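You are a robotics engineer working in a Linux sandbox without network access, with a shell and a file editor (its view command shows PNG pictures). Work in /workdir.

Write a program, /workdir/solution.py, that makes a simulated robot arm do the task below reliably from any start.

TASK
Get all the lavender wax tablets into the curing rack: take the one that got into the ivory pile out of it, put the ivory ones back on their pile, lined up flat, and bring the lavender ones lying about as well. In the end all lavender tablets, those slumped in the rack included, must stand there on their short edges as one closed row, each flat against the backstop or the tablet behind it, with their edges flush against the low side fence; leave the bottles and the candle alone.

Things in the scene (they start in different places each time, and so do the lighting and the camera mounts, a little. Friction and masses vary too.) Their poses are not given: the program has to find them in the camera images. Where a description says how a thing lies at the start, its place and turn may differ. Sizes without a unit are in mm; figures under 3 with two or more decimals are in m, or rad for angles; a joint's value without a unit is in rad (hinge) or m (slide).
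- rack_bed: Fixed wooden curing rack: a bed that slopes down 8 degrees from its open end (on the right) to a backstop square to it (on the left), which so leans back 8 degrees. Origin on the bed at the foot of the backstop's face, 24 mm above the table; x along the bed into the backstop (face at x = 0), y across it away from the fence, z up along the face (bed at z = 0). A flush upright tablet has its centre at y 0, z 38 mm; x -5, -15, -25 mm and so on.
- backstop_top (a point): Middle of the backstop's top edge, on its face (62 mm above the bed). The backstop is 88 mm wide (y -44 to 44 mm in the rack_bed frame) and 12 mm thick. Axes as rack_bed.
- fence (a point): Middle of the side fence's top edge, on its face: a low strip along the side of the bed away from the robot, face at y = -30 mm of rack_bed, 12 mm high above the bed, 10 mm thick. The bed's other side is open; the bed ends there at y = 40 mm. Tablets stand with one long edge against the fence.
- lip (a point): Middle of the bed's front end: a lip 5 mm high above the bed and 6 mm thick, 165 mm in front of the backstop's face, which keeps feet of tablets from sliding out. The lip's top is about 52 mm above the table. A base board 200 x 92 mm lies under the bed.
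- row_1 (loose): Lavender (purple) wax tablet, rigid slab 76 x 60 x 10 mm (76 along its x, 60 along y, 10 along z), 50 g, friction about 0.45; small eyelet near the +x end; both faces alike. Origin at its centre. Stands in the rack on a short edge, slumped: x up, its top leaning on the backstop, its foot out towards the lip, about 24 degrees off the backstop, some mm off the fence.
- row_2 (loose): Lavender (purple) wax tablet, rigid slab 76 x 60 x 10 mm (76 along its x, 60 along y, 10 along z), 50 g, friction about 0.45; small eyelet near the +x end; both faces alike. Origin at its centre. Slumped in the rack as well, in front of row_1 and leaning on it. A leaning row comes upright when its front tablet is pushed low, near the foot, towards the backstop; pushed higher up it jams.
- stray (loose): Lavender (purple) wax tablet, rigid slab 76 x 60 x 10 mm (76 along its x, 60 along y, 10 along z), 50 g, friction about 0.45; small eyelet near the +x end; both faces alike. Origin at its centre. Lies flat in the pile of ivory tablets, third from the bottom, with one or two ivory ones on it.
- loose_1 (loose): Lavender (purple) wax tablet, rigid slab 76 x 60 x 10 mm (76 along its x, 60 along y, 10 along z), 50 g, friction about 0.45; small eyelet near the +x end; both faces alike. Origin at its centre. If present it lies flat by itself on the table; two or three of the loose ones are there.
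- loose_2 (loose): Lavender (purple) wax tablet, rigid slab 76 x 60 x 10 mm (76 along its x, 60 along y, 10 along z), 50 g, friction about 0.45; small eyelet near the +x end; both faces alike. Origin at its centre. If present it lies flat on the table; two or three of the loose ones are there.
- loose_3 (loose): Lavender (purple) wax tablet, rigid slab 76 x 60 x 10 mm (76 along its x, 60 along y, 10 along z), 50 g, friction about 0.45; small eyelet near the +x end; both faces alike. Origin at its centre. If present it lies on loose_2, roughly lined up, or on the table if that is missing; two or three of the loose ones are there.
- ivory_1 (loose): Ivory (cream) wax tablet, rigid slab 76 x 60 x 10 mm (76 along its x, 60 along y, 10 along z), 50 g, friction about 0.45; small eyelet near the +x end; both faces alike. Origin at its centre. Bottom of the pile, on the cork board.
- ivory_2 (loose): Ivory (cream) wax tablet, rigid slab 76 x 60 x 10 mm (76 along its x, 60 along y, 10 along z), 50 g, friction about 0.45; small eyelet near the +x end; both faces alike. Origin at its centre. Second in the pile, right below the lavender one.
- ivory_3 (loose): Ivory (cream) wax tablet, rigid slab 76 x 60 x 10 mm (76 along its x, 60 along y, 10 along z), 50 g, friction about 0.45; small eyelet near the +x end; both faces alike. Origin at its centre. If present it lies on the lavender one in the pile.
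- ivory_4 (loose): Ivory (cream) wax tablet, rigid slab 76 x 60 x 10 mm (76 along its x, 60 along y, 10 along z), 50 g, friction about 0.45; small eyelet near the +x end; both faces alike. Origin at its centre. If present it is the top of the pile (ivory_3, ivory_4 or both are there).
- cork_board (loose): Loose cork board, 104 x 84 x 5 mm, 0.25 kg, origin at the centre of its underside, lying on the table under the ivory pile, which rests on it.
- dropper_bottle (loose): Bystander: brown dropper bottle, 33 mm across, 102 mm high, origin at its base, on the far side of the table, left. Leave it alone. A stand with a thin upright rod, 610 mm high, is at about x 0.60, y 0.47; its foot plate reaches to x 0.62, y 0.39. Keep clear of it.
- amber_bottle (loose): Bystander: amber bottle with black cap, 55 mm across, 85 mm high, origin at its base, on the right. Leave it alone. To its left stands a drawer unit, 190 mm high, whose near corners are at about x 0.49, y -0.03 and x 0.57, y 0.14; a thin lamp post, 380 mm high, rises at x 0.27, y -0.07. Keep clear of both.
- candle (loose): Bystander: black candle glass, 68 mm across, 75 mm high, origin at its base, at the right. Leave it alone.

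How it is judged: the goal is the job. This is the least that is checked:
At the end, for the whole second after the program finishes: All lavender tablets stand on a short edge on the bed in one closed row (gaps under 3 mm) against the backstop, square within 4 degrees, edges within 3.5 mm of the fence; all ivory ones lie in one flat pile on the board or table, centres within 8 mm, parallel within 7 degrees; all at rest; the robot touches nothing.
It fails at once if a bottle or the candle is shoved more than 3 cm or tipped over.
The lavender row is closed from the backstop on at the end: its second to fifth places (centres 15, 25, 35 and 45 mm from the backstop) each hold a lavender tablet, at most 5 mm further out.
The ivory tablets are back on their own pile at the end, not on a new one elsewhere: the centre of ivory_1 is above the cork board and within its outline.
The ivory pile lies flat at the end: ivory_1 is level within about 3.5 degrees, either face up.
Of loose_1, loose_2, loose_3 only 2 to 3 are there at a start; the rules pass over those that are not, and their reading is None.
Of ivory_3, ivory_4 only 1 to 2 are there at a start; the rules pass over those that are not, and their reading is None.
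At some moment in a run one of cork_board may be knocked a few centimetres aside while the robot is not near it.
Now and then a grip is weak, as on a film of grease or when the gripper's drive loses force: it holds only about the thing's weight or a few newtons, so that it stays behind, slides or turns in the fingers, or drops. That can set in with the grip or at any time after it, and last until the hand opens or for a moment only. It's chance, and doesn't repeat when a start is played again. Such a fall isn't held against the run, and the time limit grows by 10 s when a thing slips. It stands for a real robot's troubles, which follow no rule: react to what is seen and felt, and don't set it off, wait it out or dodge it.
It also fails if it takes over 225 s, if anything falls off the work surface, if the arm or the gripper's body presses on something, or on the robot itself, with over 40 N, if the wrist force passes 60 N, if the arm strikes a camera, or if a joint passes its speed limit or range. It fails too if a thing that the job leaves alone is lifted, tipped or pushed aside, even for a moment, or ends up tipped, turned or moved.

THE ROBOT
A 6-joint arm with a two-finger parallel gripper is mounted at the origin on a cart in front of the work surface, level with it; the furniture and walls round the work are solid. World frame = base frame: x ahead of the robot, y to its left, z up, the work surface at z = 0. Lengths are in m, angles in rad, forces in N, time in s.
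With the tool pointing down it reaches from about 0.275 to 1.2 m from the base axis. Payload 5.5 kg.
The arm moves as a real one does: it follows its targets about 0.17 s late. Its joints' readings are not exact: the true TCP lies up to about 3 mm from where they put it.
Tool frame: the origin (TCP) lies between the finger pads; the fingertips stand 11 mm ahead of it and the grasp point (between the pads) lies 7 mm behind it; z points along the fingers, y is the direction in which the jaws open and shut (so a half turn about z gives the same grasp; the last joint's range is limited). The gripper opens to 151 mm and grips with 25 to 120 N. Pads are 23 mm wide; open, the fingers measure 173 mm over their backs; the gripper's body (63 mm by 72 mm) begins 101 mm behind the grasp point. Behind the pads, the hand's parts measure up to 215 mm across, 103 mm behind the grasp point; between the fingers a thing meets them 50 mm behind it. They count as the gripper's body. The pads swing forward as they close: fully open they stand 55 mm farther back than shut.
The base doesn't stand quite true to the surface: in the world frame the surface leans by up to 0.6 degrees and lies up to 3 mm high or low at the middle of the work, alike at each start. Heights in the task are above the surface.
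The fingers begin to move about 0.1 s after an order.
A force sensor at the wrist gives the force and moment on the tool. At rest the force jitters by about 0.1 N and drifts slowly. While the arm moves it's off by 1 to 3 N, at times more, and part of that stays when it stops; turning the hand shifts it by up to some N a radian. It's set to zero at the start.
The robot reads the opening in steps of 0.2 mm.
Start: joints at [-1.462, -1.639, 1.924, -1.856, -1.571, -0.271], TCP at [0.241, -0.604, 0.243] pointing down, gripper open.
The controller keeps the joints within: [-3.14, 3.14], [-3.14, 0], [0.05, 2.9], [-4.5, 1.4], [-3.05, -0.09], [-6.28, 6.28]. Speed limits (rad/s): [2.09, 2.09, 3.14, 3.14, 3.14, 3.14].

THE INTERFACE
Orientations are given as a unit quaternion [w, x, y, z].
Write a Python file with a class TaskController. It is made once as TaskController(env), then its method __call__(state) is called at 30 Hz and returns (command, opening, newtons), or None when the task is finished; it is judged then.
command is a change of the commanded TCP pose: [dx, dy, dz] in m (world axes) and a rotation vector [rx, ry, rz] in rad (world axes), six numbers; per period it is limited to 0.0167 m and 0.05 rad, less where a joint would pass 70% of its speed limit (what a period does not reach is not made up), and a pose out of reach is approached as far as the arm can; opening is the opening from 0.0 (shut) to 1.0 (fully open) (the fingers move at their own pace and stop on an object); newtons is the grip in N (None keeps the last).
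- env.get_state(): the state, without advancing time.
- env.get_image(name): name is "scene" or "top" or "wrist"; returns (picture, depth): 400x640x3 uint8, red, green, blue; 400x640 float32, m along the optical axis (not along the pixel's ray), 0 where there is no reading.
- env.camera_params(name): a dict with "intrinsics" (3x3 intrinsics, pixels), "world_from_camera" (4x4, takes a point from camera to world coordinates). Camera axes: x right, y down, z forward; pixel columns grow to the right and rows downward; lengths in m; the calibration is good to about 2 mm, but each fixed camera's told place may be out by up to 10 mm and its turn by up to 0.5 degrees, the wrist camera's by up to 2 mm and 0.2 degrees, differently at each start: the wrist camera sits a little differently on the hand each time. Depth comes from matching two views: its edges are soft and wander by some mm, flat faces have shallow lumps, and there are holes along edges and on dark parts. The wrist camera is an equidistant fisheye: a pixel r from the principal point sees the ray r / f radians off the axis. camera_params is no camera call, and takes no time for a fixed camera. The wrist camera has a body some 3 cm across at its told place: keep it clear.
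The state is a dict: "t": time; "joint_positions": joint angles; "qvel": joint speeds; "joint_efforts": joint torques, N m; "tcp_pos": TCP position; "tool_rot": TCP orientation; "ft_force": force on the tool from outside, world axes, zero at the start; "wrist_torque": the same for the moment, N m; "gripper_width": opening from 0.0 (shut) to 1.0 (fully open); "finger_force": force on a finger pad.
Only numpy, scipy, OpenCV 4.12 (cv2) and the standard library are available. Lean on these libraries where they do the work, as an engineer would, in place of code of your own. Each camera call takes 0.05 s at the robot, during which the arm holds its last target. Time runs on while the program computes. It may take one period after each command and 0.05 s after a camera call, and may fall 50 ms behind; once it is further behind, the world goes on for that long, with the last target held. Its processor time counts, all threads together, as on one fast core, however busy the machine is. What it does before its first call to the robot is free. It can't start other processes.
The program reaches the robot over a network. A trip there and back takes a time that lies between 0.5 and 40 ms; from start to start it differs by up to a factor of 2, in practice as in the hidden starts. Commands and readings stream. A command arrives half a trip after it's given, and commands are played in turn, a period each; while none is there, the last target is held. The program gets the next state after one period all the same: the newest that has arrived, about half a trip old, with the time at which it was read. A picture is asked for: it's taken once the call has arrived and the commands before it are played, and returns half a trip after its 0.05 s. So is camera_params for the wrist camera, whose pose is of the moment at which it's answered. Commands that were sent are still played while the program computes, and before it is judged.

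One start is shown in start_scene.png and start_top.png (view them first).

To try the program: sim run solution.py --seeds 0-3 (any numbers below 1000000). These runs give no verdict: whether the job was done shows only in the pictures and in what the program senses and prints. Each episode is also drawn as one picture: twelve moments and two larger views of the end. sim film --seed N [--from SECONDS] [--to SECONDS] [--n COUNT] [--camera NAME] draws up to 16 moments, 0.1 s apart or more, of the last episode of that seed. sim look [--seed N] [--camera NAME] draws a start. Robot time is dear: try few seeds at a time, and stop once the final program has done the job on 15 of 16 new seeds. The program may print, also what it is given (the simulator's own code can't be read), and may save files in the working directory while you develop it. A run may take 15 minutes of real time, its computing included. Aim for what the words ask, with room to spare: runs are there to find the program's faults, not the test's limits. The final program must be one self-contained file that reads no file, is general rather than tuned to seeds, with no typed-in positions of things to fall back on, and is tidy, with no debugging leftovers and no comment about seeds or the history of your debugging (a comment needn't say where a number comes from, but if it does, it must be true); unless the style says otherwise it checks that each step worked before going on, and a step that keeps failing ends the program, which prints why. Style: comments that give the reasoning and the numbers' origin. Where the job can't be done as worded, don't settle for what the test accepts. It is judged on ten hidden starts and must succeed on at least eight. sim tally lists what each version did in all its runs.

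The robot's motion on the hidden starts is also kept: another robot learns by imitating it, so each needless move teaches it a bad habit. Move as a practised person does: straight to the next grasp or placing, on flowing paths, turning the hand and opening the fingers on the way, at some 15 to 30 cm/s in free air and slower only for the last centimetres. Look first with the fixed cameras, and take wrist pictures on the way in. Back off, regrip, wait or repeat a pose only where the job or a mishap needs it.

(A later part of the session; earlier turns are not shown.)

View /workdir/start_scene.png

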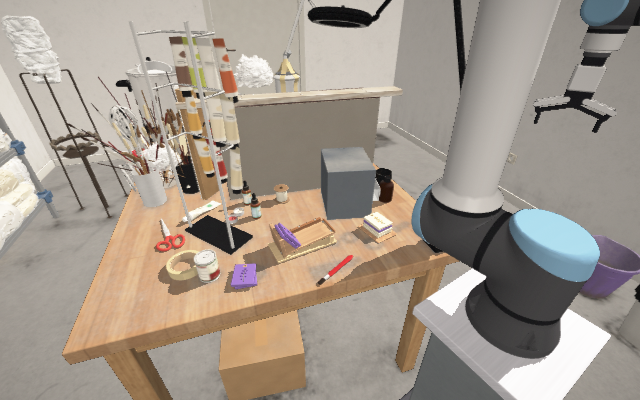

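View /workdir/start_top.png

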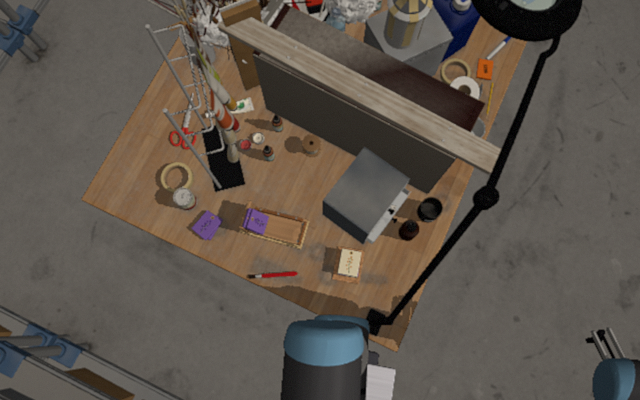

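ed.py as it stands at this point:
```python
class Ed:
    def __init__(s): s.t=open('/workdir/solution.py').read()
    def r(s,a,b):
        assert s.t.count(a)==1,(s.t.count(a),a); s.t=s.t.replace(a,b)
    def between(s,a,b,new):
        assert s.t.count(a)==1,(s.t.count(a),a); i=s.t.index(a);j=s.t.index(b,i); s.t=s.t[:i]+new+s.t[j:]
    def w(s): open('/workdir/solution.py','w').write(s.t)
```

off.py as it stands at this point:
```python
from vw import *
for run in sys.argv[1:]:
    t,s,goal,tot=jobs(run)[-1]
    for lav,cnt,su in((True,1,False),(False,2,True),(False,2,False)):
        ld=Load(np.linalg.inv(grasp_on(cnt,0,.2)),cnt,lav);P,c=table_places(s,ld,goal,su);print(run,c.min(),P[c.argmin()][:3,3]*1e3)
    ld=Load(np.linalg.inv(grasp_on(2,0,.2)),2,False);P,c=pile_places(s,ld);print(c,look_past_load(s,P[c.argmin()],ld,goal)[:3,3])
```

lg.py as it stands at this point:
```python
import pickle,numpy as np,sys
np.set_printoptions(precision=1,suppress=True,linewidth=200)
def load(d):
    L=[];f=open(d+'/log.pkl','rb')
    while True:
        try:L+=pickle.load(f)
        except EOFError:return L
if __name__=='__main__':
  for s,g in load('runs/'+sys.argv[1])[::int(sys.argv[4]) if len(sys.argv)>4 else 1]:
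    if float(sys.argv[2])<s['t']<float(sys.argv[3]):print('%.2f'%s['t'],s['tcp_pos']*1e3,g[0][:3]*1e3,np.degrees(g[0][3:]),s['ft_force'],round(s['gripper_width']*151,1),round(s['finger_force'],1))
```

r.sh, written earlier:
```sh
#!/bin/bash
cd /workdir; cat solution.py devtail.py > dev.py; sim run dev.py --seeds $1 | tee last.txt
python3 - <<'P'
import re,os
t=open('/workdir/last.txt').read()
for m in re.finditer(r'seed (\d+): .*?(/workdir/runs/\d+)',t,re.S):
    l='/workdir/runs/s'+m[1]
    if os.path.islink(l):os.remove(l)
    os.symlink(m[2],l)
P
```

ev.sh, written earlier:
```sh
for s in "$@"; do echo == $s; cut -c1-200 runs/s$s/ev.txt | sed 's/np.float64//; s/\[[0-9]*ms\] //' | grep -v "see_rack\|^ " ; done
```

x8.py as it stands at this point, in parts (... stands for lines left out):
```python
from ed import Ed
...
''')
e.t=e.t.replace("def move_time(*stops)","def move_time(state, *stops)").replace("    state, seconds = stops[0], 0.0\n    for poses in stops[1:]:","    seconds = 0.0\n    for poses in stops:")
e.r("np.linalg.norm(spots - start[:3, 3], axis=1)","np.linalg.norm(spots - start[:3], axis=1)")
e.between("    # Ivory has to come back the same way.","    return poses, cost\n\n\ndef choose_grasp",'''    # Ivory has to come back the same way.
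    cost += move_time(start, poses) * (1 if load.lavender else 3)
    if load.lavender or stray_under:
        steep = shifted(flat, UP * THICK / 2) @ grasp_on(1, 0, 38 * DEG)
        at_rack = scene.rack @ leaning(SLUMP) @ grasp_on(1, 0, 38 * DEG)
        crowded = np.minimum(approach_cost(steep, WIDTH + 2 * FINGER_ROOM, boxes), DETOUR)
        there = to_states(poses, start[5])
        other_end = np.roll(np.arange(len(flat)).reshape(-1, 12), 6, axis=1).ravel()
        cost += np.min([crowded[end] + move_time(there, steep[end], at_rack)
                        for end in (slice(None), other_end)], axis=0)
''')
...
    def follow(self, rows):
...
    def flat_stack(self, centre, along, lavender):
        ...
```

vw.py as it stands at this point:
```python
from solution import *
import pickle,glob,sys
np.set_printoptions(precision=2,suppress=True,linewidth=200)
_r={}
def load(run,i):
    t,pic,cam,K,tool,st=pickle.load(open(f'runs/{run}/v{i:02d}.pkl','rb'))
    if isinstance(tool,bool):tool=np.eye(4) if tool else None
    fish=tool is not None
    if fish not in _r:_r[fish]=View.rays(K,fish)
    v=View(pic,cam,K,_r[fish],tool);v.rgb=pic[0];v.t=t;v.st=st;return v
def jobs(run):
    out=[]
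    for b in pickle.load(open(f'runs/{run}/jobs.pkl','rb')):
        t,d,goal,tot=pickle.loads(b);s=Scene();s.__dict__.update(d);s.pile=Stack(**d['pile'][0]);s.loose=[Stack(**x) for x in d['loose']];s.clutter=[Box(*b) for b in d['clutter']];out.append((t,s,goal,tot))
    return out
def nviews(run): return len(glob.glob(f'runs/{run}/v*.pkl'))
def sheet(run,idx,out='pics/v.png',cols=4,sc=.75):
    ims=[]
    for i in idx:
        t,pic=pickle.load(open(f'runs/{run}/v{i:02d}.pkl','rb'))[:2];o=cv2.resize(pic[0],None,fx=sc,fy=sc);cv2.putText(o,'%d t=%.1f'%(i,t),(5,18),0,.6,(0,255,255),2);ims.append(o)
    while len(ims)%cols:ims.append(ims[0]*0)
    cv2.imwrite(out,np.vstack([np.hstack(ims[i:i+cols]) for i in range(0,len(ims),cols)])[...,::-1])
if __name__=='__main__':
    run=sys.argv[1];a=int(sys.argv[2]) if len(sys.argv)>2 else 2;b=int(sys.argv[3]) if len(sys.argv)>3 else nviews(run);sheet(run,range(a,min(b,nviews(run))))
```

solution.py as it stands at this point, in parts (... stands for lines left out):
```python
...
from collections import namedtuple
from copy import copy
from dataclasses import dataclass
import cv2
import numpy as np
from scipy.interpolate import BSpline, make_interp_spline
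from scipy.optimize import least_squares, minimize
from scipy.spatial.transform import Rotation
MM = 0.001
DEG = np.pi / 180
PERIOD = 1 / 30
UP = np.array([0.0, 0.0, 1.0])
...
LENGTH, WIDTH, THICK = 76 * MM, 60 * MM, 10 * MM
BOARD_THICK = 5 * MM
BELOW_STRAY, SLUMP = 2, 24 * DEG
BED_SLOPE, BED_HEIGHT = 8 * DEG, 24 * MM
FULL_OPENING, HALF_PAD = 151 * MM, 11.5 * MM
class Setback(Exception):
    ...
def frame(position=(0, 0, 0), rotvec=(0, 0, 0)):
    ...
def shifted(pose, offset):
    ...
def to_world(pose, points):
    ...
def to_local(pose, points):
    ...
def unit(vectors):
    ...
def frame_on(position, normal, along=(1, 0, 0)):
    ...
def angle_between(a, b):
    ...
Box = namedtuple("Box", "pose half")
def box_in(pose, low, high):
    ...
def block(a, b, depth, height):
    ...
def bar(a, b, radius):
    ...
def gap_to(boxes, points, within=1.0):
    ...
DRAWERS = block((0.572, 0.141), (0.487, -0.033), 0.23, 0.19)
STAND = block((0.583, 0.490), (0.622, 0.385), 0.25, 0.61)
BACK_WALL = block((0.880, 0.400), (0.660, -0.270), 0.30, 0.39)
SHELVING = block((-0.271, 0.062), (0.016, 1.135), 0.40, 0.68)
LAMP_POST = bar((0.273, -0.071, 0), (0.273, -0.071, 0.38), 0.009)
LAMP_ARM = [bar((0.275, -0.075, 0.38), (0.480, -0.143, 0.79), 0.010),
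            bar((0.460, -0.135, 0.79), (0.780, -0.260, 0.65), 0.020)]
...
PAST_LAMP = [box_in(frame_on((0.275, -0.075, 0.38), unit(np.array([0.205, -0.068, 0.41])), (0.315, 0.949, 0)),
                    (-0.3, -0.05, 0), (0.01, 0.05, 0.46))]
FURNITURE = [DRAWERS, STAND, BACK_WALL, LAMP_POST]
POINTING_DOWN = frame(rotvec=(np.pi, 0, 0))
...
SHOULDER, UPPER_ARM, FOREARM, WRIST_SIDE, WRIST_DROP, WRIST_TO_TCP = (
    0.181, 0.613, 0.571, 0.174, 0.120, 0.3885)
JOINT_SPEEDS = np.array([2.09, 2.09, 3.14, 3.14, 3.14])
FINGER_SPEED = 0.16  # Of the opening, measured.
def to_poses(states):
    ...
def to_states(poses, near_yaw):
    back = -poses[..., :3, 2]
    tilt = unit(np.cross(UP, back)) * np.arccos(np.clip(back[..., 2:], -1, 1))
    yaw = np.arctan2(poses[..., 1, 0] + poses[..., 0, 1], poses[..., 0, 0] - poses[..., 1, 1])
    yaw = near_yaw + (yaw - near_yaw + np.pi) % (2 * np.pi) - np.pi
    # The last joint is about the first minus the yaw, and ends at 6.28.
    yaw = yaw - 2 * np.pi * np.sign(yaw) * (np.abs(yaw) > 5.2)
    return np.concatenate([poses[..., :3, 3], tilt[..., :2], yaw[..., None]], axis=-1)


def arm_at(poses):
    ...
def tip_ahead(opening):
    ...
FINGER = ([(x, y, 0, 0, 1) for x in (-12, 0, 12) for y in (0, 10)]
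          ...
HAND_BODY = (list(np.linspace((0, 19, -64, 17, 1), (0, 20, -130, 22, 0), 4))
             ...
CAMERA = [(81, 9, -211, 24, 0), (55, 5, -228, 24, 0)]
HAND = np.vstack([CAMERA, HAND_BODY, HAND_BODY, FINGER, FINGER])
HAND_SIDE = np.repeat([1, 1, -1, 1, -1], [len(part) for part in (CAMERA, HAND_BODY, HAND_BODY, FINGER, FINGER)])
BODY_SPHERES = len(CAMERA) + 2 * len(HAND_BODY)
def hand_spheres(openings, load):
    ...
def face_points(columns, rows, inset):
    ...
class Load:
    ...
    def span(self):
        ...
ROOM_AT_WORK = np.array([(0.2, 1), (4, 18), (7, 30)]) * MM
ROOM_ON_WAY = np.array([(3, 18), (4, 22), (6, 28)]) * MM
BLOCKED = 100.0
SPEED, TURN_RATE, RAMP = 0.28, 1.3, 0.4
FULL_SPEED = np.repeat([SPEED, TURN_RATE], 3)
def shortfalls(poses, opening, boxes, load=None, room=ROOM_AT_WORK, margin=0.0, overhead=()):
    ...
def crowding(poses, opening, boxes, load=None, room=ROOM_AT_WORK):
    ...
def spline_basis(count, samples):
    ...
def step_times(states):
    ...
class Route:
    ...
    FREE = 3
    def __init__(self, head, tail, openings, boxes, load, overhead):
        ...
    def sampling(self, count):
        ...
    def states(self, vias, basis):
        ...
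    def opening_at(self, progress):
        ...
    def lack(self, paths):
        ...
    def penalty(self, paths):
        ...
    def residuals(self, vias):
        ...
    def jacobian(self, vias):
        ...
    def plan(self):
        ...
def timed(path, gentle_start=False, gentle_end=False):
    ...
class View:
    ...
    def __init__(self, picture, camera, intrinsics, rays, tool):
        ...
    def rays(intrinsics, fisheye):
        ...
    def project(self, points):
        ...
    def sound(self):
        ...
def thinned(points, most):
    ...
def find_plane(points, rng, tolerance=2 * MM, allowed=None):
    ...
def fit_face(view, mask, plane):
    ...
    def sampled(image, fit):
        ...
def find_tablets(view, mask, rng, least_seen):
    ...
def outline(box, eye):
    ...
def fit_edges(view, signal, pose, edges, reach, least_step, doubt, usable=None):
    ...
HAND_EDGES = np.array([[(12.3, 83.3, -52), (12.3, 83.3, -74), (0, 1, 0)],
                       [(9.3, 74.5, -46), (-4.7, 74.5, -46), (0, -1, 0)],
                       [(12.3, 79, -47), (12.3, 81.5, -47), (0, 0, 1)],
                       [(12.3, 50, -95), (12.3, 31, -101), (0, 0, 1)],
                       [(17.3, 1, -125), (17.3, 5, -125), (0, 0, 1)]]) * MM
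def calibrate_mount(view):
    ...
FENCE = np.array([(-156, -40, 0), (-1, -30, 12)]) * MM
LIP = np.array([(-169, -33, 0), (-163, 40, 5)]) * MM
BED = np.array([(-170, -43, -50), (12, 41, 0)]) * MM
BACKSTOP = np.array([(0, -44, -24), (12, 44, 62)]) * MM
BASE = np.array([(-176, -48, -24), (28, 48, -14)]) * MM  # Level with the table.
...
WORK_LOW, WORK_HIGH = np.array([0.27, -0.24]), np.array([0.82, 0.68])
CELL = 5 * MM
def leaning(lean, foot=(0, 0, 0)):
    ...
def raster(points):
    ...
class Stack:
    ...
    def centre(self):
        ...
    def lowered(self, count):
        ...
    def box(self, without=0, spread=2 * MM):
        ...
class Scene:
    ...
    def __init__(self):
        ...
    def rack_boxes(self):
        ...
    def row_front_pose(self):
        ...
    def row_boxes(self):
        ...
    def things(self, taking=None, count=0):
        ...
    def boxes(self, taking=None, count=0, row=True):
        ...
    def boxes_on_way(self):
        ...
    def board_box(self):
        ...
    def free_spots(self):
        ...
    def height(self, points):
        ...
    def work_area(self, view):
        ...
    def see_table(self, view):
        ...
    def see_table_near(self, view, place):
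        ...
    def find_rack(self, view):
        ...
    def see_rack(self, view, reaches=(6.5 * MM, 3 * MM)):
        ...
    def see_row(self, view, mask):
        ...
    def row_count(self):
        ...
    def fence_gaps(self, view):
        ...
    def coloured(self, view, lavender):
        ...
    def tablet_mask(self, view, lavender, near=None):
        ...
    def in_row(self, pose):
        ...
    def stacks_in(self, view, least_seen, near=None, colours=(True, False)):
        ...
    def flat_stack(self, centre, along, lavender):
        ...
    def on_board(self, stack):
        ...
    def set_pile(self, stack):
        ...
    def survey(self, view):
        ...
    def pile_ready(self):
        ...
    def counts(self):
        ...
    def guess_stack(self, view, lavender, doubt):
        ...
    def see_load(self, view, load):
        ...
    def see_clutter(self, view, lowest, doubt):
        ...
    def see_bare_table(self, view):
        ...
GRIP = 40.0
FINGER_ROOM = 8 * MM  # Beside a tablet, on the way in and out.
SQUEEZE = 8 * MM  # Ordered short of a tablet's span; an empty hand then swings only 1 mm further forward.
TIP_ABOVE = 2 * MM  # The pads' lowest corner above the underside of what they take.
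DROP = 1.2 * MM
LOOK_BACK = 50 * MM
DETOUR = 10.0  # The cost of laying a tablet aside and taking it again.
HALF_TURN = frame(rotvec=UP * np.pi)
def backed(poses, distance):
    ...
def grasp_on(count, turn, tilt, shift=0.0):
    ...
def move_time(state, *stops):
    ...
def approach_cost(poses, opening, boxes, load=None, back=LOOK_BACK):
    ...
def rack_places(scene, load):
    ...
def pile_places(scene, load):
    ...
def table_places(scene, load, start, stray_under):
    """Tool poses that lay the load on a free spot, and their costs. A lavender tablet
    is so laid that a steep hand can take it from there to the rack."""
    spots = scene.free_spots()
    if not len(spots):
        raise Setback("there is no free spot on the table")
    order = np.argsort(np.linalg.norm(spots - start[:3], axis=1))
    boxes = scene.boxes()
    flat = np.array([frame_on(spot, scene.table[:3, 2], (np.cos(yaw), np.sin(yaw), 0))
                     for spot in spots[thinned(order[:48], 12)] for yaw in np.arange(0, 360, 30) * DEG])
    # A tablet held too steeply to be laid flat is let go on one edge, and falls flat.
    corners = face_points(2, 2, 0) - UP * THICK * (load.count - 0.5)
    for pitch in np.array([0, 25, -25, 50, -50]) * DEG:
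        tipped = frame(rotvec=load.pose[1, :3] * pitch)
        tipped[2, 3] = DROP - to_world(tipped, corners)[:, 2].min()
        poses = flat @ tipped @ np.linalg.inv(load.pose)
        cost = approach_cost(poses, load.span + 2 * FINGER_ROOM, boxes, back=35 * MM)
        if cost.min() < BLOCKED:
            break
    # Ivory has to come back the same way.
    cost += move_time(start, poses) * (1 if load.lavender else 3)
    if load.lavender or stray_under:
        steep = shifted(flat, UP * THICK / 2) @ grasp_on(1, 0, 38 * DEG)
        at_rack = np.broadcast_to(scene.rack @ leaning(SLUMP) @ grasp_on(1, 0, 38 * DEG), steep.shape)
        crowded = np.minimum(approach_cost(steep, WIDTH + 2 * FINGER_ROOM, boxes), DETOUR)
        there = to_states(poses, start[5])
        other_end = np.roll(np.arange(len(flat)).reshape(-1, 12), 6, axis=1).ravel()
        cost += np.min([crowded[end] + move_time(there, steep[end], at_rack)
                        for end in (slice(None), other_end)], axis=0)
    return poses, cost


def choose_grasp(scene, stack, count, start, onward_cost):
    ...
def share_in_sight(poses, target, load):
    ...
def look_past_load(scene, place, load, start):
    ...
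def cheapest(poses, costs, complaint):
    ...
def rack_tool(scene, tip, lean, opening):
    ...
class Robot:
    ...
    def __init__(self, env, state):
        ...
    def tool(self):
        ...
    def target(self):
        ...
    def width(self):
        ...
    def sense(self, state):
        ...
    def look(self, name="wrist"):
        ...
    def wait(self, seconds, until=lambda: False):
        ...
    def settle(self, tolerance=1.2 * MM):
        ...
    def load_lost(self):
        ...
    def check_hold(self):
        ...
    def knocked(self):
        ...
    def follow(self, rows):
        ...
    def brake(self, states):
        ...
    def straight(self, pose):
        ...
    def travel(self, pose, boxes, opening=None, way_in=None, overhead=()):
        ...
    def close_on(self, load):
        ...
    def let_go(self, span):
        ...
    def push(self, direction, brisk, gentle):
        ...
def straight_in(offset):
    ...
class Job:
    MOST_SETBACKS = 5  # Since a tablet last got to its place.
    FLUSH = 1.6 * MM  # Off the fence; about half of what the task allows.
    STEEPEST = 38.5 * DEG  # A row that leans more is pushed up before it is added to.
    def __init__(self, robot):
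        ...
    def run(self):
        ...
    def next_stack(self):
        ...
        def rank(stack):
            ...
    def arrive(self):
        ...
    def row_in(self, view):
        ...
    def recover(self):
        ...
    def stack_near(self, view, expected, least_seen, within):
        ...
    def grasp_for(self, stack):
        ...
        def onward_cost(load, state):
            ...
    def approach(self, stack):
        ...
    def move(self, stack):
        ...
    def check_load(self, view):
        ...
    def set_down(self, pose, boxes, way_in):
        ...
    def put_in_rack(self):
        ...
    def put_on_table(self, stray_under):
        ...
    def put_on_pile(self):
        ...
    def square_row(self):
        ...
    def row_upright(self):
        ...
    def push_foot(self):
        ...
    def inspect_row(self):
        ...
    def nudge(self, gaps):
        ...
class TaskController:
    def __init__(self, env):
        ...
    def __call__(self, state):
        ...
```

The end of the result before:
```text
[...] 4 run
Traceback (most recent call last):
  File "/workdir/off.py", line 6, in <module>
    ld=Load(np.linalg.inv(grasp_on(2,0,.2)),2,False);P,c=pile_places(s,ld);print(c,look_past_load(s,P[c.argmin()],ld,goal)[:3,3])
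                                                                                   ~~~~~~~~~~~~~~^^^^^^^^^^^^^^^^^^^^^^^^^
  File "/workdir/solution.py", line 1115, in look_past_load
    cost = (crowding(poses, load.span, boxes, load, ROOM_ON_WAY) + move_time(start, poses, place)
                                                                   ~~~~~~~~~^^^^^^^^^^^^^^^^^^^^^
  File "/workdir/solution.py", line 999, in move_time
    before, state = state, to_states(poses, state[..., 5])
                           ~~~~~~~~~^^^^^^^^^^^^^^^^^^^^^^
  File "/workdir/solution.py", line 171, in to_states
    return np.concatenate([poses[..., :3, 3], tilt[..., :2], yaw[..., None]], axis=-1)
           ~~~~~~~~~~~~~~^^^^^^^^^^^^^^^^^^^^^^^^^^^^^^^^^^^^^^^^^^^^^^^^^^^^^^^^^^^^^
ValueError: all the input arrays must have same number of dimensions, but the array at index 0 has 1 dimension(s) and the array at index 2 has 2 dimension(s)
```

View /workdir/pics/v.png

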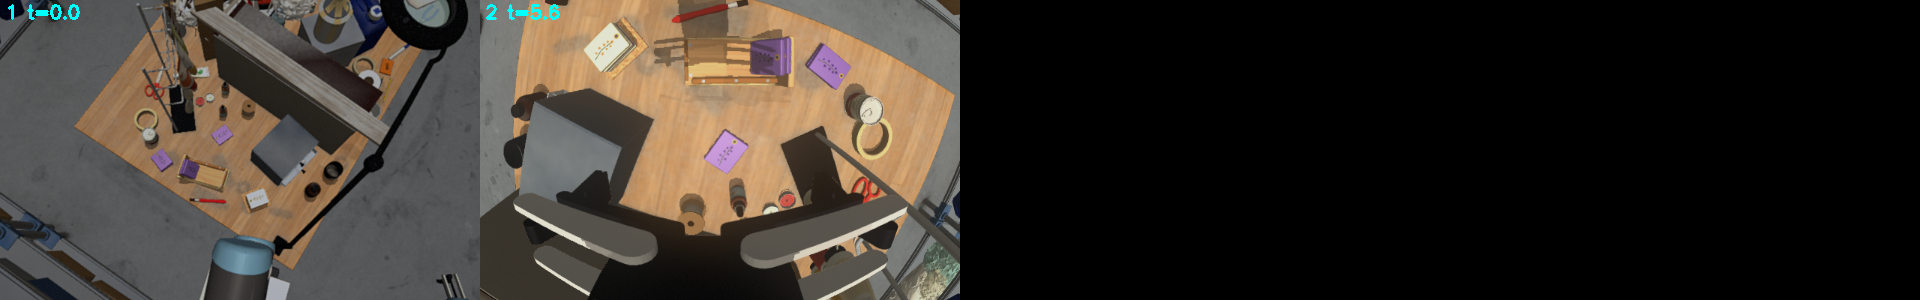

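```bash
cd /workdir && python3 - <<'E'
from ed import Ed
e=Ed()
e.r("    return np.concatenate([poses[..., :3, 3], tilt[..., :2], yaw[..., None]], axis=-1)","    return np.stack(np.broadcast_arrays(*poses[..., :3, 3].T, *tilt[..., :2].T, yaw), axis=-1)")
e.r("at_rack = np.broadcast_to(scene.rack @ leaning(SLUMP) @ grasp_on(1, 0, 38 * DEG), steep.shape)","at_rack = scene.rack @ leaning(SLUMP) @ grasp_on(1, 0, 38 * DEG)")
e.w()
E
python3 off.py s7 s9; mkdir -p sv; for s in 0 1 2 3 4 5 6 7 8 9 10; do cp runs/s$s/v02.pkl sv/s$s.pkl; done; cat > sv1.py <<'E'
from vw import *
import solution as S
ff=S.fit_face;log=[]
def f2(v,m,p):
    r=ff(v,m,p);log.append((np.round(r[0][:3,3]*1e3).tolist(),round(float(np.degrees(np.arccos(min(1,r[0][2,2])))),1),round(r[1],2),round(r[2],2)));return r
S.fit_face=f2
for run in sys.argv[1:]:
    v=load(run,2);sc=Scene();sc.see_table(v);sc.find_rack(v);res=[]
    for k in range(6):
        log.clear();st=sc.stacks_in(v,.7);res.append(sorted((s.lavender,s.level,sc.on_board(s),round(float(sc.height(s.centre))*1e3)) for s in st))
        if k==0:print(run,log)
    for r in set(map(str,res)):print('    ',sum(str(x)==r for x in res),r.replace('np.',''))
E
python3 sv1.py s0 s2 s3 s4 s5 s6 s7 s8 s9 s10; bash ev.sh 10 | sed -n '/^3[0-9]\.[0-9] stack_near/,$p' | head -30; python3 - <<'E'
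import lg,numpy as np
L=lg.load('runs/s9');F=np.array([np.linalg.norm(s['ft_force']) for s,_ in L]);i=F.argmax();print(L[i][0]['t'],F[i])
for s,g in L[i-6:i+8]:print('%.2f'%s['t'],s['tcp_pos']*1e3,g[0][:3]*1e3,s['ft_force'],round(s['gripper_width']*151,1),round(s['finger_force'],1))
E
```

```text
s7 3.656863896945441 [646.3  300.8    5.22]
s7 6.253797609277204 [646.3  300.8    5.22]
s7 1.5902425113953613 [599.23 316.35   5.09]
[  2.81 107.27] [ 0.42 -0.1   0.06]
s9 3.537576760682952 [631.32 284.28   6.65]
s9 6.143951021376667 [631.32 284.28   6.65]
s9 1.6968654900972608 [628.69 284.28   6.65]
[120.81   2.87] [ 0.4  -0.03  0.06]
s0 [([519.0, 372.0, 60.0], 55.6, 0.88, 0.11), ([661.0, 242.0, 11.0], 0.4, 0.87, 0.13), ([455.0, -85.0, 48.0], 1.1, 0.86, 0.09)]
     6 [(False, 5, True_, 50), (True, 2, False_, 15)]
s2 [([476.0, 272.0, 59.0], 55.3, 0.87, 0.12), ([505.0, 448.0, 7.0], 0.5, 0.88, 0.11), ([430.0, -83.0, 45.0], 0.7, 0.86, 0.12)]
     6 [(False, 5, True_, 50), (True, 2, False_, 15)]
s3 [([455.0, 294.0, 58.0], 54.1, 0.89, 0.1), ([485.0, 448.0, -4.0], 0.3, 0.9, 0.1), ([606.0, 279.0, -2.0], 0.3, 0.91, 0.08), ([426.0, 38.0, 34.0], 0.4, 0.89, 0.1)]
     6 [(False, 4, True_, 40), (True, 1, False, 5), (True, 1, False, 5)]
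s4 [([471.0, 498.0, 11.0], 0.5, 0.85, 0.14), ([475.0, 343.0, 62.0], 55.1, 0.85, 0.14), ([654.0, 244.0, 2.0], 0.4, 0.89, 0.1), ([426.0, 73.0, 48.0], 0.1, 0.86, 0.12)]
     6 [(False, 5, True_, 50), (True, 1, False, 5), (True, 2, False_, 15)]
s5 [([448.0, 488.0, 0.0], 0.2, 0.89, 0.11), ([484.0, 326.0, 62.0], 54.5, 0.89, 0.11), ([618.0, 263.0, 1.0], 0.9, 0.89, 0.1), ([444.0, 106.0, 37.0], 0.1, 0.87, 0.11)]
     6 [(False, 4, True_, 40), (True, 1, False, 5), (True, 1, False, 5)]
s6 [([487.0, 303.0, 62.0], 54.1, 0.87, 0.12), ([486.0, 468.0, 10.0], 1.4, 0.88, 0.12), ([659.0, 191.0, 1.0], 0.3, 0.88, 0.12), ([451.0, 81.0, 47.0], 0.4, 0.86, 0.12)]
     6 [(False, 5, True_, 50), (True, 1, False, 5), (True, 2, False_, 15)]
s7 [([470.0, 295.0, 58.0], 55.0, 0.88, 0.12), ([502.0, 460.0, 7.0], 0.6, 0.84, 0.15), ([611.0, 322.0, -3.0], 1.0, 0.92, 0.07), ([433.0, -33.0, 44.0], 0.4, 0.91, 0.08)]
     6 [(False, 5, True_, 50), (True, 1, False, 5), (True, 2, False_, 15)]
s8 [([455.0, 312.0, 62.0], 55.2, 0.87, 0.13), ([609.0, 280.0, 12.0], 0.9, 0.83, 0.17), ([423.0, 23.0, 38.0], 0.8, 0.81, 0.16)]
     2 []
     4 [(False, 4, True_, 40)]
s9 [([452.0, 351.0, 62.0], 54.8, 0.86, 0.13), ([460.0, 486.0, 11.0], 0.6, 0.85, 0.14), ([640.0, 281.0, 2.0], 0.7, 0.89, 0.1), ([423.0, 63.0, 48.0], 0.4, 0.9, 0.09)]
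     6 [(False, 5, True_, 50), (True, 1, False, 5), (True, 2, False_, 15)]
s10 [([474.0, 472.0, -0.0], 0.7, 0.91, 0.09), ([518.0, 337.0, 61.0], 54.7, 0.86, 0.12), ([659.0, 245.0, 2.0], 0.9, 0.87, 0.13), ([422.0, 53.0, 47.0], 0.9, 0.84, 0.09)]
     6 [(False, 5, True_, 50), (True, 1, False, 5), (True, 1, False, 5)]
32.2 stack_near (([474.3, 471.7, 0.0], 180.0, 0.3, 'L', 1), ([470.4, 474.3, 0.4], 179.8, 0.3, 'L', 1))
32.2 choose_grasp (([-8.2, 0.0, 4.0], 35.0, 1, 0.06), [-0.4, -35.1, -0.1])
32.2 plan ([474.8, 474.3, 8.4], [-0.4, -35.1, -0.1], 'zmax', 48.9, 'len', 47.8, 'lack', [0.0, 0.0, 0.0, 0.0])
33.5 plan ([512.9, 285.7, 102.9], [23.3, -4.2, -99.9], 'zmax', 153.9, 'len', 304.4, 'lack', [0.2, 0.0, 0.0, 0.0])
36.1 see_load (([-8.2, 0.0, 4.0], 35.0, 1, 0.06), ([-9.4, 0.0, 4.3], 35.1, 1, 0.06))
36.1 plan ([518.6, 299.8, 66.4], [20.3, -3.7, -99.8], 'zmax', 102.9, 'len', 40.0, 'lack', [0.4, 0.0, 0.0, 0.0])
37.4 see_row (True, 30.0, -80.7, 4)
37.4 choose_grasp (([-0.7, 0.0, -8.9], 15.0, 2, 0.076), [-11.0, 10.4, -134.4])
37.4 plan ([426.8, 60.9, 87.0], [-11.0, 10.4, -134.4], 'zmax', 99.8, 'len', 280.6, 'lack', [0.0, 0.1, 0.0, 0.0])
39.4 stack_near (([419.9, 53.5, 47.2], 135.6, 0.3, 'I', 5), ([420.5, 50.5, 47.1], 136.0, 0.3, 'I', 5))
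39.4 choose_grasp (([-0.7, -0.0, -8.9], 15.0, 2, 0.076), [-11.1, 10.3, -134.0])
39.4 plan ([418.5, 48.3, 38.7], [-11.1, 10.3, -134.0], 'zmax', 87.0, 'len', 67.9, 'lack', [0.0, 0.6, 0.0, 0.0])
41.0 plan ([628.5, 177.5, 34.6], [-13.3, 7.4, -120.0], 'zmax', 86.9, 'len', 348.4, 'lack', [0.2, 0.0, 0.0, 0.0])
43.0 see_load (([-0.7, -0.0, -8.9], 15.0, 2, 0.076), ([-0.5, 0.0, -8.1], 15.1, 2, 0.076))
43.0 plan ([628.7, 177.8, 4.7], [-13.4, 7.5, -120.0], 'zmax', 34.6, 'len', 29.9, 'lack', [0.4, 0.0, 0.0, 0.0])
44.2 stack_near (([630.0, 180.1, 12.4], 150.0, 0.3, 'I', 2), ([629.5, 179.4, 1.1], 149.1, 0.3, 'I', 1))
44.2 Setback at 44 s: part of the load stayed behind or fell.
44.2 plan ([609.8, 252.8, 300.0], [0.0, 0.0, -180.0], 'zmax', 300.0, 'len', 306.2, 'lack', [0.0, 0.0, 0.0, 0.0])
46.5 see_row (True, 29.8, -82.1, 4)
46.5 survey (([433.7, 74.5, 37.1], 137.8, 0.3, 'I', 4), [([630.9, 179.8, 1.8], 149.9, 0.3, 'I', 1)])
46.5 choose_grasp (([-0.3, 0.0, -9.6], 10.0, 2, 0.076), [-7.7, 6.6, -132.2])
46.5 plan ([438.1, 79.7, 77.0], [-7.7, 6.6, -132.2], 'zmax', 300.0, 'len', 338.2, 'lack', [0.1, 0.0, 0.0, 0.0])
48.7 stack_near (([433.7, 74.5, 37.1], 137.8, 0.3, 'I', 4), ([431.0, 72.3, 37.2], 134.4, 0.3, 'I', 4))
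48.7 choose_grasp (([-0.3, 0.0, -9.6], 10.0, 2, 0.076), [-7.3, 7.1, -135.6])
48.7 plan ([429.6, 70.9, 27.9], [-7.3, 7.1, -135.6], 'zmax', 77.0, 'len', 63.7, 'lack', [0.0, 0.5, 0.0, 0.0])
50.3 plan ([433.3, 464.1, 32.1], [-5.3, 8.6, -150.0], 'zmax', 77.7, 'len', 427.3, 'lack', [0.2, 0.0, 0.0, 0.0])
52.6 see_load (([-0.3, 0.0, -9.6], 10.0, 2, 0.076), ([-0.3, -0.0, -8.7], 10.0, 2, 0.076))
52.6 plan ([433.4, 464.1, 2.5], [-5.3, 8.6, -150.0], 'zmax', 32.1, 'len', 29.6, 'lack', [0.4, 0.0, 0.0, 0.0])
53.8 stack_near (([435.0, 465.1, 11.1], 120.0, 0.3, 'I', 2), ([435.0, 465.1, 9.8], 121.1, 0.3, 'I', 2))
53.8 choose_grasp (([-2.0, 0.0, 0.3], 10.0, 1, 0.076), [-5.5, 8.5, -148.9])
12.725 37.27787099826488
12.53 [456.2 322.6  66.8] [455.3 322.7  65.7] [-13.2 -15.9  30.1] 57.2 38.3
12.56 [456.2 322.6  66.8] [455.3 322.7  65.7] [-13.2 -15.9  30.1] 57.2 38.3
12.59 [456.2 322.6  66.8] [455.3 322.7  65.7] [-13.4 -16.   30.6] 57.2 38.3
12.62 [456.2 322.6  66.8] [455.3 322.7  65.7] [-13.4 -15.9  30.4] 57.2 38.3
12.66 [456.2 322.6  66.8] [455.3 322.7  65.7] [-13.4 -16.1  30.6] 57.2 38.3
12.69 [456.2 322.6  66.8] [455.3 322.7  65.7] [-13.3 -16.2  30.6] 57.2 38.4
12.72 [456.2 322.6  66.8] [455.3 322.7  65.7] [-13.7 -16.1  30.7] 57.2 38.4
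12.76 [456.2 322.6  66.8] [455.3 322.7  65.7] [-13.7 -16.2  30.6] 57.2 38.4
12.79 [456.2 322.6  66.8] [455.3 322.7  65.7] [-13.5 -16.2  30.5] 57.2 38.4
12.82 [456.2 322.6  66.8] [455.3 322.7  65.7] [-13.6 -16.   30.7] 57.2 38.4
12.86 [456.2 322.6  66.8] [455.3 322.7  65.7] [-13.4 -16.2  30.6] 57.2 38.4
12.89 [456.2 322.6  66.8] [455.3 322.7  65.7] [-13.4 -16.1  30.7] 57.2 38.4
12.93 [456.2 322.6  66.8] [455.3 322.7  65.7] [-13.5 -16.2  30.6] 57.2 38.4
12.96 [456.2 322.6  66.8] [455.3 322.7  65.7] [-13.3 -16.   30.8] 57.2 38.4
```

```bash
cd /workdir && cat > x10.py <<'E'
from ed import Ed
e=Ed()
e.r("from dataclasses import dataclass\n","from dataclasses import dataclass\nfrom itertools import chain\n")
e.r("            if on > least_seen and off < 0.16:\n","            if on > least_seen and off < 0.25:  # The ornament and soft edges alone make up to 0.17.\n")
e.r("        if on < 0.5 or off > 0.2:\n","        if on < 0.5 or off > 0.25:\n")
e.r('''        stacks = self.stacks_in(view, 0.7)
''','''        stacks = [stack for stack in self.stacks_in(view, 0.65)
                  if stack.lavender or gap_to(self.clutter, stack.centre + UP * THICK / 2) > 0]
''')
e.r('''        view = robot.look()
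        scene.see_table(view)
        scene.find_rack(view)
        scene.survey(view)
''','''        for pictures_left in (2, 1, 0):
            view = robot.look()
            try:
                scene.see_table(view)
                scene.find_rack(view)
                scene.survey(view)
                break
            except Setback:
                if not pictures_left:
                    raise
        scene.loose = [stack for stack in scene.loose if stack.lavender]  # No ivory lies about yet.
''')
e.r('''    def close_on(self, load):
''','''    def land(self, pose, boxes, way_in):
        """Carry the load in. If it has slid in the fingers and touches early, stop there."""
        for _ in chain(self.travel(pose, boxes, way_in=way_in), self.settle(0.7 * MM)):
            yield
            here = self.state["tcp_pos"]
            if (np.linalg.norm(self.forces[-1] - np.median(self.forces, axis=0)) > 8
                    and np.linalg.norm(here - pose[:3, 3]) < 10 * MM):
                self.goal = np.r_[here + UP * MM, self.goal[3:]]
                return

    def close_on(self, load):
''')
e.r('''        yield from robot.travel(pose, boxes, way_in=way_in)
        yield from robot.settle(0.7 * MM)
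''','''        yield from robot.land(pose, boxes, way_in)
''')
e.w()
E
python3 x10.py && python3 sv1.py s8 s9 s7 && python3 off.py s7 && ./r.sh 7-10 1
```

```text
s8 [([455.0, 312.0, 62.0], 55.2, 0.87, 0.13), ([609.0, 280.0, 12.0], 0.9, 0.83, 0.17), ([423.0, 23.0, 38.0], 0.8, 0.81, 0.16)]
     6 [(False, 4, True_, 40), (True, 2, False_, 15)]
s9 [([452.0, 351.0, 62.0], 54.8, 0.86, 0.13), ([460.0, 486.0, 11.0], 0.6, 0.85, 0.14), ([640.0, 281.0, 2.0], 0.7, 0.89, 0.1), ([423.0, 63.0, 48.0], 0.4, 0.9, 0.09)]
     6 [(False, 5, True_, 50), (True, 1, False, 5), (True, 2, False_, 15)]
s7 [([470.0, 295.0, 58.0], 55.0, 0.88, 0.12), ([502.0, 460.0, 7.0], 0.6, 0.84, 0.15), ([611.0, 322.0, -3.0], 1.0, 0.92, 0.07), ([433.0, -33.0, 44.0], 0.4, 0.91, 0.08)]
     6 [(False, 5, True_, 50), (True, 1, False, 5), (True, 2, False_, 15)]
s7 3.656863896945441 [646.3  300.8    5.22]
s7 6.253797609277204 [646.3  300.8    5.22]
s7 1.5902425113953613 [599.23 316.35   5.09]
[  2.81 107.27] [ 0.42 -0.1   0.06]
seed 7: stopped at 33.07 s: the force at the wrist passed 60 N (33.07 s, 0.35 s of it while the program computed)
  peaks (forces smoothed over 0.04 s; joint_speed as a share of its limit): {'wrist_N': 60.5, 'joint_speed': 0.38}
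  printed:
    /workdir/runs/139743
    DROP 11.1 [493. 430.  93.]
    Setback at 12 s: the load slipped out of the fingers.
    DROP 32.5 [463. 249. 103.]
seed 8: ran (72.29 s, 0.61 s of it while the program computed)
  peaks (forces smoothed over 0.04 s; joint_speed as a share of its limit): {'wrist_N': 9.55, 'joint_speed': 0.46}
  printed:
    /workdir/runs/137292
    DROP 11.6 [541. 278.  95.]
    Setback at 12 s: the load slipped out of the fingers.
    DROP 32.5 [595. 274.  50.]
    Setback at 33 s: the load slipped out of the fingers.
    Done.
seed 9: ran (89.42 s, 0.72 s of it while the program computed)
  peaks (forces smoothed over 0.04 s; joint_speed as a share of its limit): {'wrist_N': 21.35, 'joint_speed': 0.43}
  printed:
    /workdir/runs/130648
    DROP 11.9 [453. 316.  77.]
    DROP 52.7 [525. 212.  90.]
    Setback at 53 s: the load slipped out of the fingers.
    Done.
seed 10: ran (51.23 s, 0.41 s of it while the program computed)
  peaks (forces smoothed over 0.04 s; joint_speed as a share of its limit): {'wrist_N': 21.41, 'joint_speed': 0.42}
  printed:
    /workdir/runs/137957
    DROP 10.6 [629. 260.  69.]
    Setback at 11 s: the load slipped out of the fingers.
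    DROP 18.0 [543. 292. 103.]
    Setback at 19 s: the load slipped out of the fingers.
    Setback at 21 s: no grasp is free.
    Setback at 30 s: no grasp is free.
    Setback at 47 s: there is no room to push the row.
    Setback at 49 s: there is no room to push the row.
    Setback at 50 s: there is no room to push the row.
    Setback at 50 s: there is no room to push the row.
    Setback at 50 s: there is no room to push the row.
    Setback at 50 s: there is no room to push the row.
    Stopped: the steps keep failing.
seed 7 drawn, picture: /workdir/pics/film_69_7.png
seed 8 drawn, picture: /workdir/pics/film_69_8.png
seed 9 drawn, picture: /workdir/pics/film_69_9.png
seed 10 drawn, picture: /workdir/pics/film_69_10.png
4 run
```

```bash
cd /workdir && bash ev.sh 7 | tail -12; python3 lg.py s7 32.2 33.2 1; bash ev.sh 10 | sed -n '/^18.0/,$p' | grep -v plan | head -40; cat > pk.py <<'E'
from vw import *
ims=[]
for a in sys.argv[1:]:
    run,i=a.split(':');i=int(i)%nviews(run);v=load(run,i);o=v.rgb.copy();cv2.putText(o,'%s %d t=%.1f'%(run,i,v.t),(5,18),0,.6,(0,255,255),2);ims.append(o)
cols=min(3,len(ims))
while len(ims)%cols:ims.append(ims[0]*0)
cv2.imwrite('pics/v.png',np.vstack([np.hstack(ims[i:i+cols]) for i in range(0,len(ims),cols)])[...,::-1])
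E
python3 pk.py s7:-1 s10:7 s10:-1; sim film --seed 7 --from 32.3 --to 33.07 --n 8
```

View /workdir/pics/v.png

```text
23.7 choose_grasp (([1.0, 0.0, -0.4], -5.0, 1, 0.076), [4.1, -2.7, -121.2])
23.7 plan ([608.9, 323.0, -1.4], [4.1, -2.7, -121.2], 'zmax', 46.7, 'len', 49.4, 'lack', [0.0, 0.4, 0.0, 0.0])
24.9 plan ([615.8, 225.5, 30.2], [2.3, -4.4, -150.0], 'zmax', 30.2, 'len', 122.6, 'lack', [0.0, 0.0, 0.0, 0.0])
26.3 see_load (([1.0, 0.0, -0.4], -5.0, 1, 0.076), ([1.3, 0.0, -0.1], -5.1, 1, 0.076))
26.3 plan ([616.2, 225.7, 0.9], [2.3, -4.5, -150.0], 'zmax', 30.2, 'len', 29.3, 'lack', [0.4, 0.0, 0.0, 0.0])
27.5 stack_near (([615.0, 225.0, 0.8], 120.0, 0.2, 'L', 1), ([614.9, 225.2, -0.2], 119.1, 0.2, 'L', 1))
27.5 choose_grasp (([-9.2, 0.0, 3.4], 40.0, 1, 0.06), [-35.2, -19.5, -60.9])
27.5 plan ([617.3, 220.9, 8.4], [-35.2, -19.5, -60.9], 'zmax', 39.3, 'len', 84.5, 'lack', [0.0, 0.2, 0.0, 0.0])
30.4 plan ([462.7, 249.0, 102.9], [15.6, -2.5, -98.6], 'zmax', 104.6, 'len', 206.2, 'lack', [0.0, 0.0, 0.0, 0.0])
32.4 see_load (([-9.2, 0.0, 3.4], 40.0, 1, 0.06), ([-11.4, 0.0, 3.3], 40.1, 1, 0.06))
32.4 plan ([467.2, 257.1, 63.9], [15.5, -2.5, -98.7], 'zmax', 102.9, 'len', 40.6, 'lack', [0.5, 0.0, 0.0, 0.0])
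32.5 DROP 32.5 [463. 249. 103.]
32.21 [465.4 247.9 102.6] [462.7 249.  102.9] [ 15.6  -2.5 -98.6] [-0.1 -1.3 -0.2] 57.8 42.4
32.24 [464.6 248.2 102.7] [462.7 249.  102.9] [ 15.6  -2.5 -98.6] [-0.2 -1.5 -0.9] 57.8 42.4
32.27 [464.  248.4 102.7] [462.7 249.  102.9] [ 15.6  -2.5 -98.6] [-0.2 -1.2 -0.8] 57.8 42.4
32.31 [463.6 248.5 102.8] [462.7 249.  102.9] [ 15.6  -2.5 -98.6] [-0.3 -0.8 -0.4] 57.8 42.4
32.34 [463.3 248.6 102.8] [462.7 249.  102.9] [ 15.6  -2.5 -98.6] [-0.3 -1.1 -0.5] 57.8 42.4
32.38 [463.1 248.7 102.8] [462.7 249.  102.9] [ 15.6  -2.5 -98.6] [-0.2 -1.2 -0.5] 57.8 42.4
32.48 [462.8 248.9 102.9] [462.7 249.  102.6] [ 15.6  -2.5 -98.6] [ 0.1 -0.7 -0.7] 57.8 42.4
32.51 [462.8 248.9 102.9] [462.7 249.2 101.4] [ 15.6  -2.5 -98.6] [-0.2 -1.1 -0.7] 57.8 42.4
32.54 [462.7 248.9 102.8] [462.8 249.5  99.6] [ 15.6  -2.5 -98.6] [-0.1 -1.  -0.5] 57.8 42.4
32.58 [462.8 249.  102.6] [462.9 249.9  96.9] [ 15.6  -2.5 -98.6] [-0.3 -1.1 -0. ] 57.8 42.4
32.61 [462.8 249.2 102. ] [463.  250.5  93.6] [ 15.6  -2.5 -98.7] [-0.3 -1.1  0.4] 57.8 42.4
32.64 [462.9 249.3 100.9] [463.1 251.   89.4] [ 15.5  -2.5 -98.7] [ 0.  -1.5  1.3] 60.5 0.3
32.67 [463.  249.5  99.4] [463.3 251.7  85.3] [ 15.5  -2.5 -98.7] [ 0.4 -1.4  1.5] 61.8 0.0
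32.71 [463.2 249.8  97.4] [463.4 252.6  81.8] [ 15.5  -2.5 -98.7] [-0.1 -1.1  1. ] 62.0 0.0
32.74 [463.3 250.3  94.7] [463.6 253.5  78.7] [ 15.5  -2.5 -98.7] [-0.2 -1.6  0.6] 62.0 0.0
32.77 [463.4 250.8  91.7] [463.7 254.2  76.1] [ 15.5  -2.5 -98.7] [-0.3 -1.3  0.3] 62.0 0.0
32.81 [463.4 251.4  88.6] [463.9 254.8  73.9] [ 15.5  -2.5 -98.7] [ 0.3 -1.5 -0.5] 62.0 0.0
32.84 [463.5 252.1  85.5] [464.1 255.3  72. ] [ 15.5  -2.5 -98.7] [ 0.1 -1.4 -0.7] 59.4 0.0
32.88 [463.6 252.7  82.6] [464.5 255.7  70.3] [ 15.5  -2.5 -98.7] [-0.1 -0.9 -0.3] 54.3 0.0
32.91 [463.7 253.4  79.8] [464.8 256.1  68.9] [ 15.5  -2.5 -98.7] [-0.5 -1.3 -0.5] 52.3 0.0
32.94 [463.8 253.9  77.3] [465.3 256.3  67.7] [ 15.5  -2.5 -98.7] [ 0.2 -1.2 -0.2] 51.9 0.0
18.0 DROP 18.0 [543. 292. 103.]
18.6 Setback at 19 s: the load slipped out of the fingers.
21.0 see_row (True, 25.8, -53.6, 2)
21.0 survey (([420.5, 53.9, 47.1], 133.9, 0.3, 'I', 5), [([473.9, 471.7, 0.1], 0.1, 0.3, 'L', 1), ([512.7, 270.5, 37.7], 80.4, 8.1, 'L', 1)])
21.0 Setback at 21 s: no grasp is free.
21.1 see_row (True, 27.2, -54.6, 2)
21.1 survey (([420.7, 52.7, 47.3], 135.5, 0.3, 'I', 5), [([474.3, 471.5, 0.1], 0.2, 0.3, 'L', 1), ([513.4, 270.5, 37.6], 80.1, 8.2, 'L', 1)])
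21.1 choose_grasp (([-7.0, 0.0, 4.5], 30.0, 1, 0.06), [-0.2, -30.1, 0.3])
24.8 stack_near (([474.3, 471.5, 0.1], 0.2, 0.3, 'L', 1), ([470.6, 474.5, 0.3], 0.8, 0.3, 'L', 1))
24.8 choose_grasp (([-7.0, -0.0, 4.5], 30.0, 1, 0.06), [0.1, -30.1, 0.9])
28.6 see_load (([-7.0, -0.0, 4.5], 30.0, 1, 0.06), ([-8.0, 0.0, 4.8], 30.1, 1, 0.06))
29.6 see_row (True, 36.3, -81.7, 3)
29.6 Setback at 30 s: no grasp is free.
32.0 see_row (True, 35.2, -82.0, 3)
32.0 survey (([421.4, 53.3, 47.3], 137.3, 0.3, 'I', 5), [([514.6, 271.1, 37.6], 79.5, 8.3, 'L', 1)])
32.0 choose_grasp (([-0.7, 0.0, -8.9], 15.0, 2, 0.076), [-11.3, 10.1, -132.7])
34.1 stack_near (([421.4, 53.3, 47.3], 137.3, 0.3, 'I', 5), ([420.4, 50.6, 47.2], 134.4, 0.3, 'I', 5))
34.1 choose_grasp (([-0.7, 0.0, -8.9], 15.0, 2, 0.076), [-10.8, 10.7, -135.6])
37.8 see_load (([-0.7, 0.0, -8.9], 15.0, 2, 0.076), ([-0.5, -0.0, -8.1], 15.0, 2, 0.076))
39.0 stack_near (([630.0, 180.1, 12.2], 120.0, 0.3, 'I', 2), ([630.1, 180.4, 11.0], 120.9, 0.3, 'I', 2))
39.0 choose_grasp (([-4.5, 0.0, 4.7], 20.0, 1, 0.06), [14.0, 13.9, 134.4])
41.7 stack_near (([420.4, 50.5, 27.2], 134.4, 0.3, 'L', 3), ([420.1, 48.9, 26.8], 138.3, 0.3, 'L', 3))
41.7 choose_grasp (([-4.5, 0.0, 4.7], 20.0, 1, 0.06), [13.0, 14.9, 138.3])
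46.0 see_load (([-4.5, 0.0, 4.7], 20.0, 1, 0.06), ([-5.0, 0.0, 5.2], 20.0, 1, 0.06))
46.9 see_row (True, 45.7, -115.3, 4)
46.9 Setback at 47 s: there is no room to push the row.
49.4 see_row (True, 45.0, -114.6, 4)
49.4 survey (([443.0, 92.7, 16.8], 138.6, 0.3, 'I', 2), [([630.8, 180.8, 11.9], 120.4, 0.3, 'I', 2)])
49.4 guess_stack (True, [([630.8, 180.8, 11.9], 120.4, 0.3, 'I', 2), ([511.3, 242.9, 41.4], 170.0, 0.3, 'L', 1)])
49.4 Setback at 49 s: there is no room to push the row.
49.5 see_row (True, 45.6, -115.6, 4)
49.5 survey (([443.5, 93.2, 17.1], 139.2, 0.3, 'I', 2), [([630.7, 180.9, 11.9], 120.0, 0.3, 'I', 2)])
49.5 guess_stack (True, [([630.7, 180.9, 11.9], 120.0, 0.3, 'I', 2), ([511.4, 242.8, 41.8], 170.4, 0.3, 'L', 1)])
49.5 Setback at 50 s: there is no room to push the row.
49.6 see_row (True, 45.4, -115.3, 4)
49.6 survey (([443.9, 93.2, 17.1], 139.3, 0.3, 'I', 2), [([630.6, 181.1, 12.0], 120.0, 0.3, 'I', 2)])
49.6 guess_stack (True, [([630.6, 181.1, 12.0], 120.0, 0.3, 'I', 2), ([511.4, 242.8, 41.5], 169.8, 0.3, 'L', 1)])
49.6 Setback at 50 s: there is no room to push the row.
49.7 see_row (True, 44.9, -114.6, 4)
49.7 survey (([443.6, 93.3, 16.9], 139.5, 0.3, 'I', 2), [([630.7, 180.9, 11.9], 121.1, 0.3, 'I', 2)])
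picture: /workdir/pics/part_1_7.png
```

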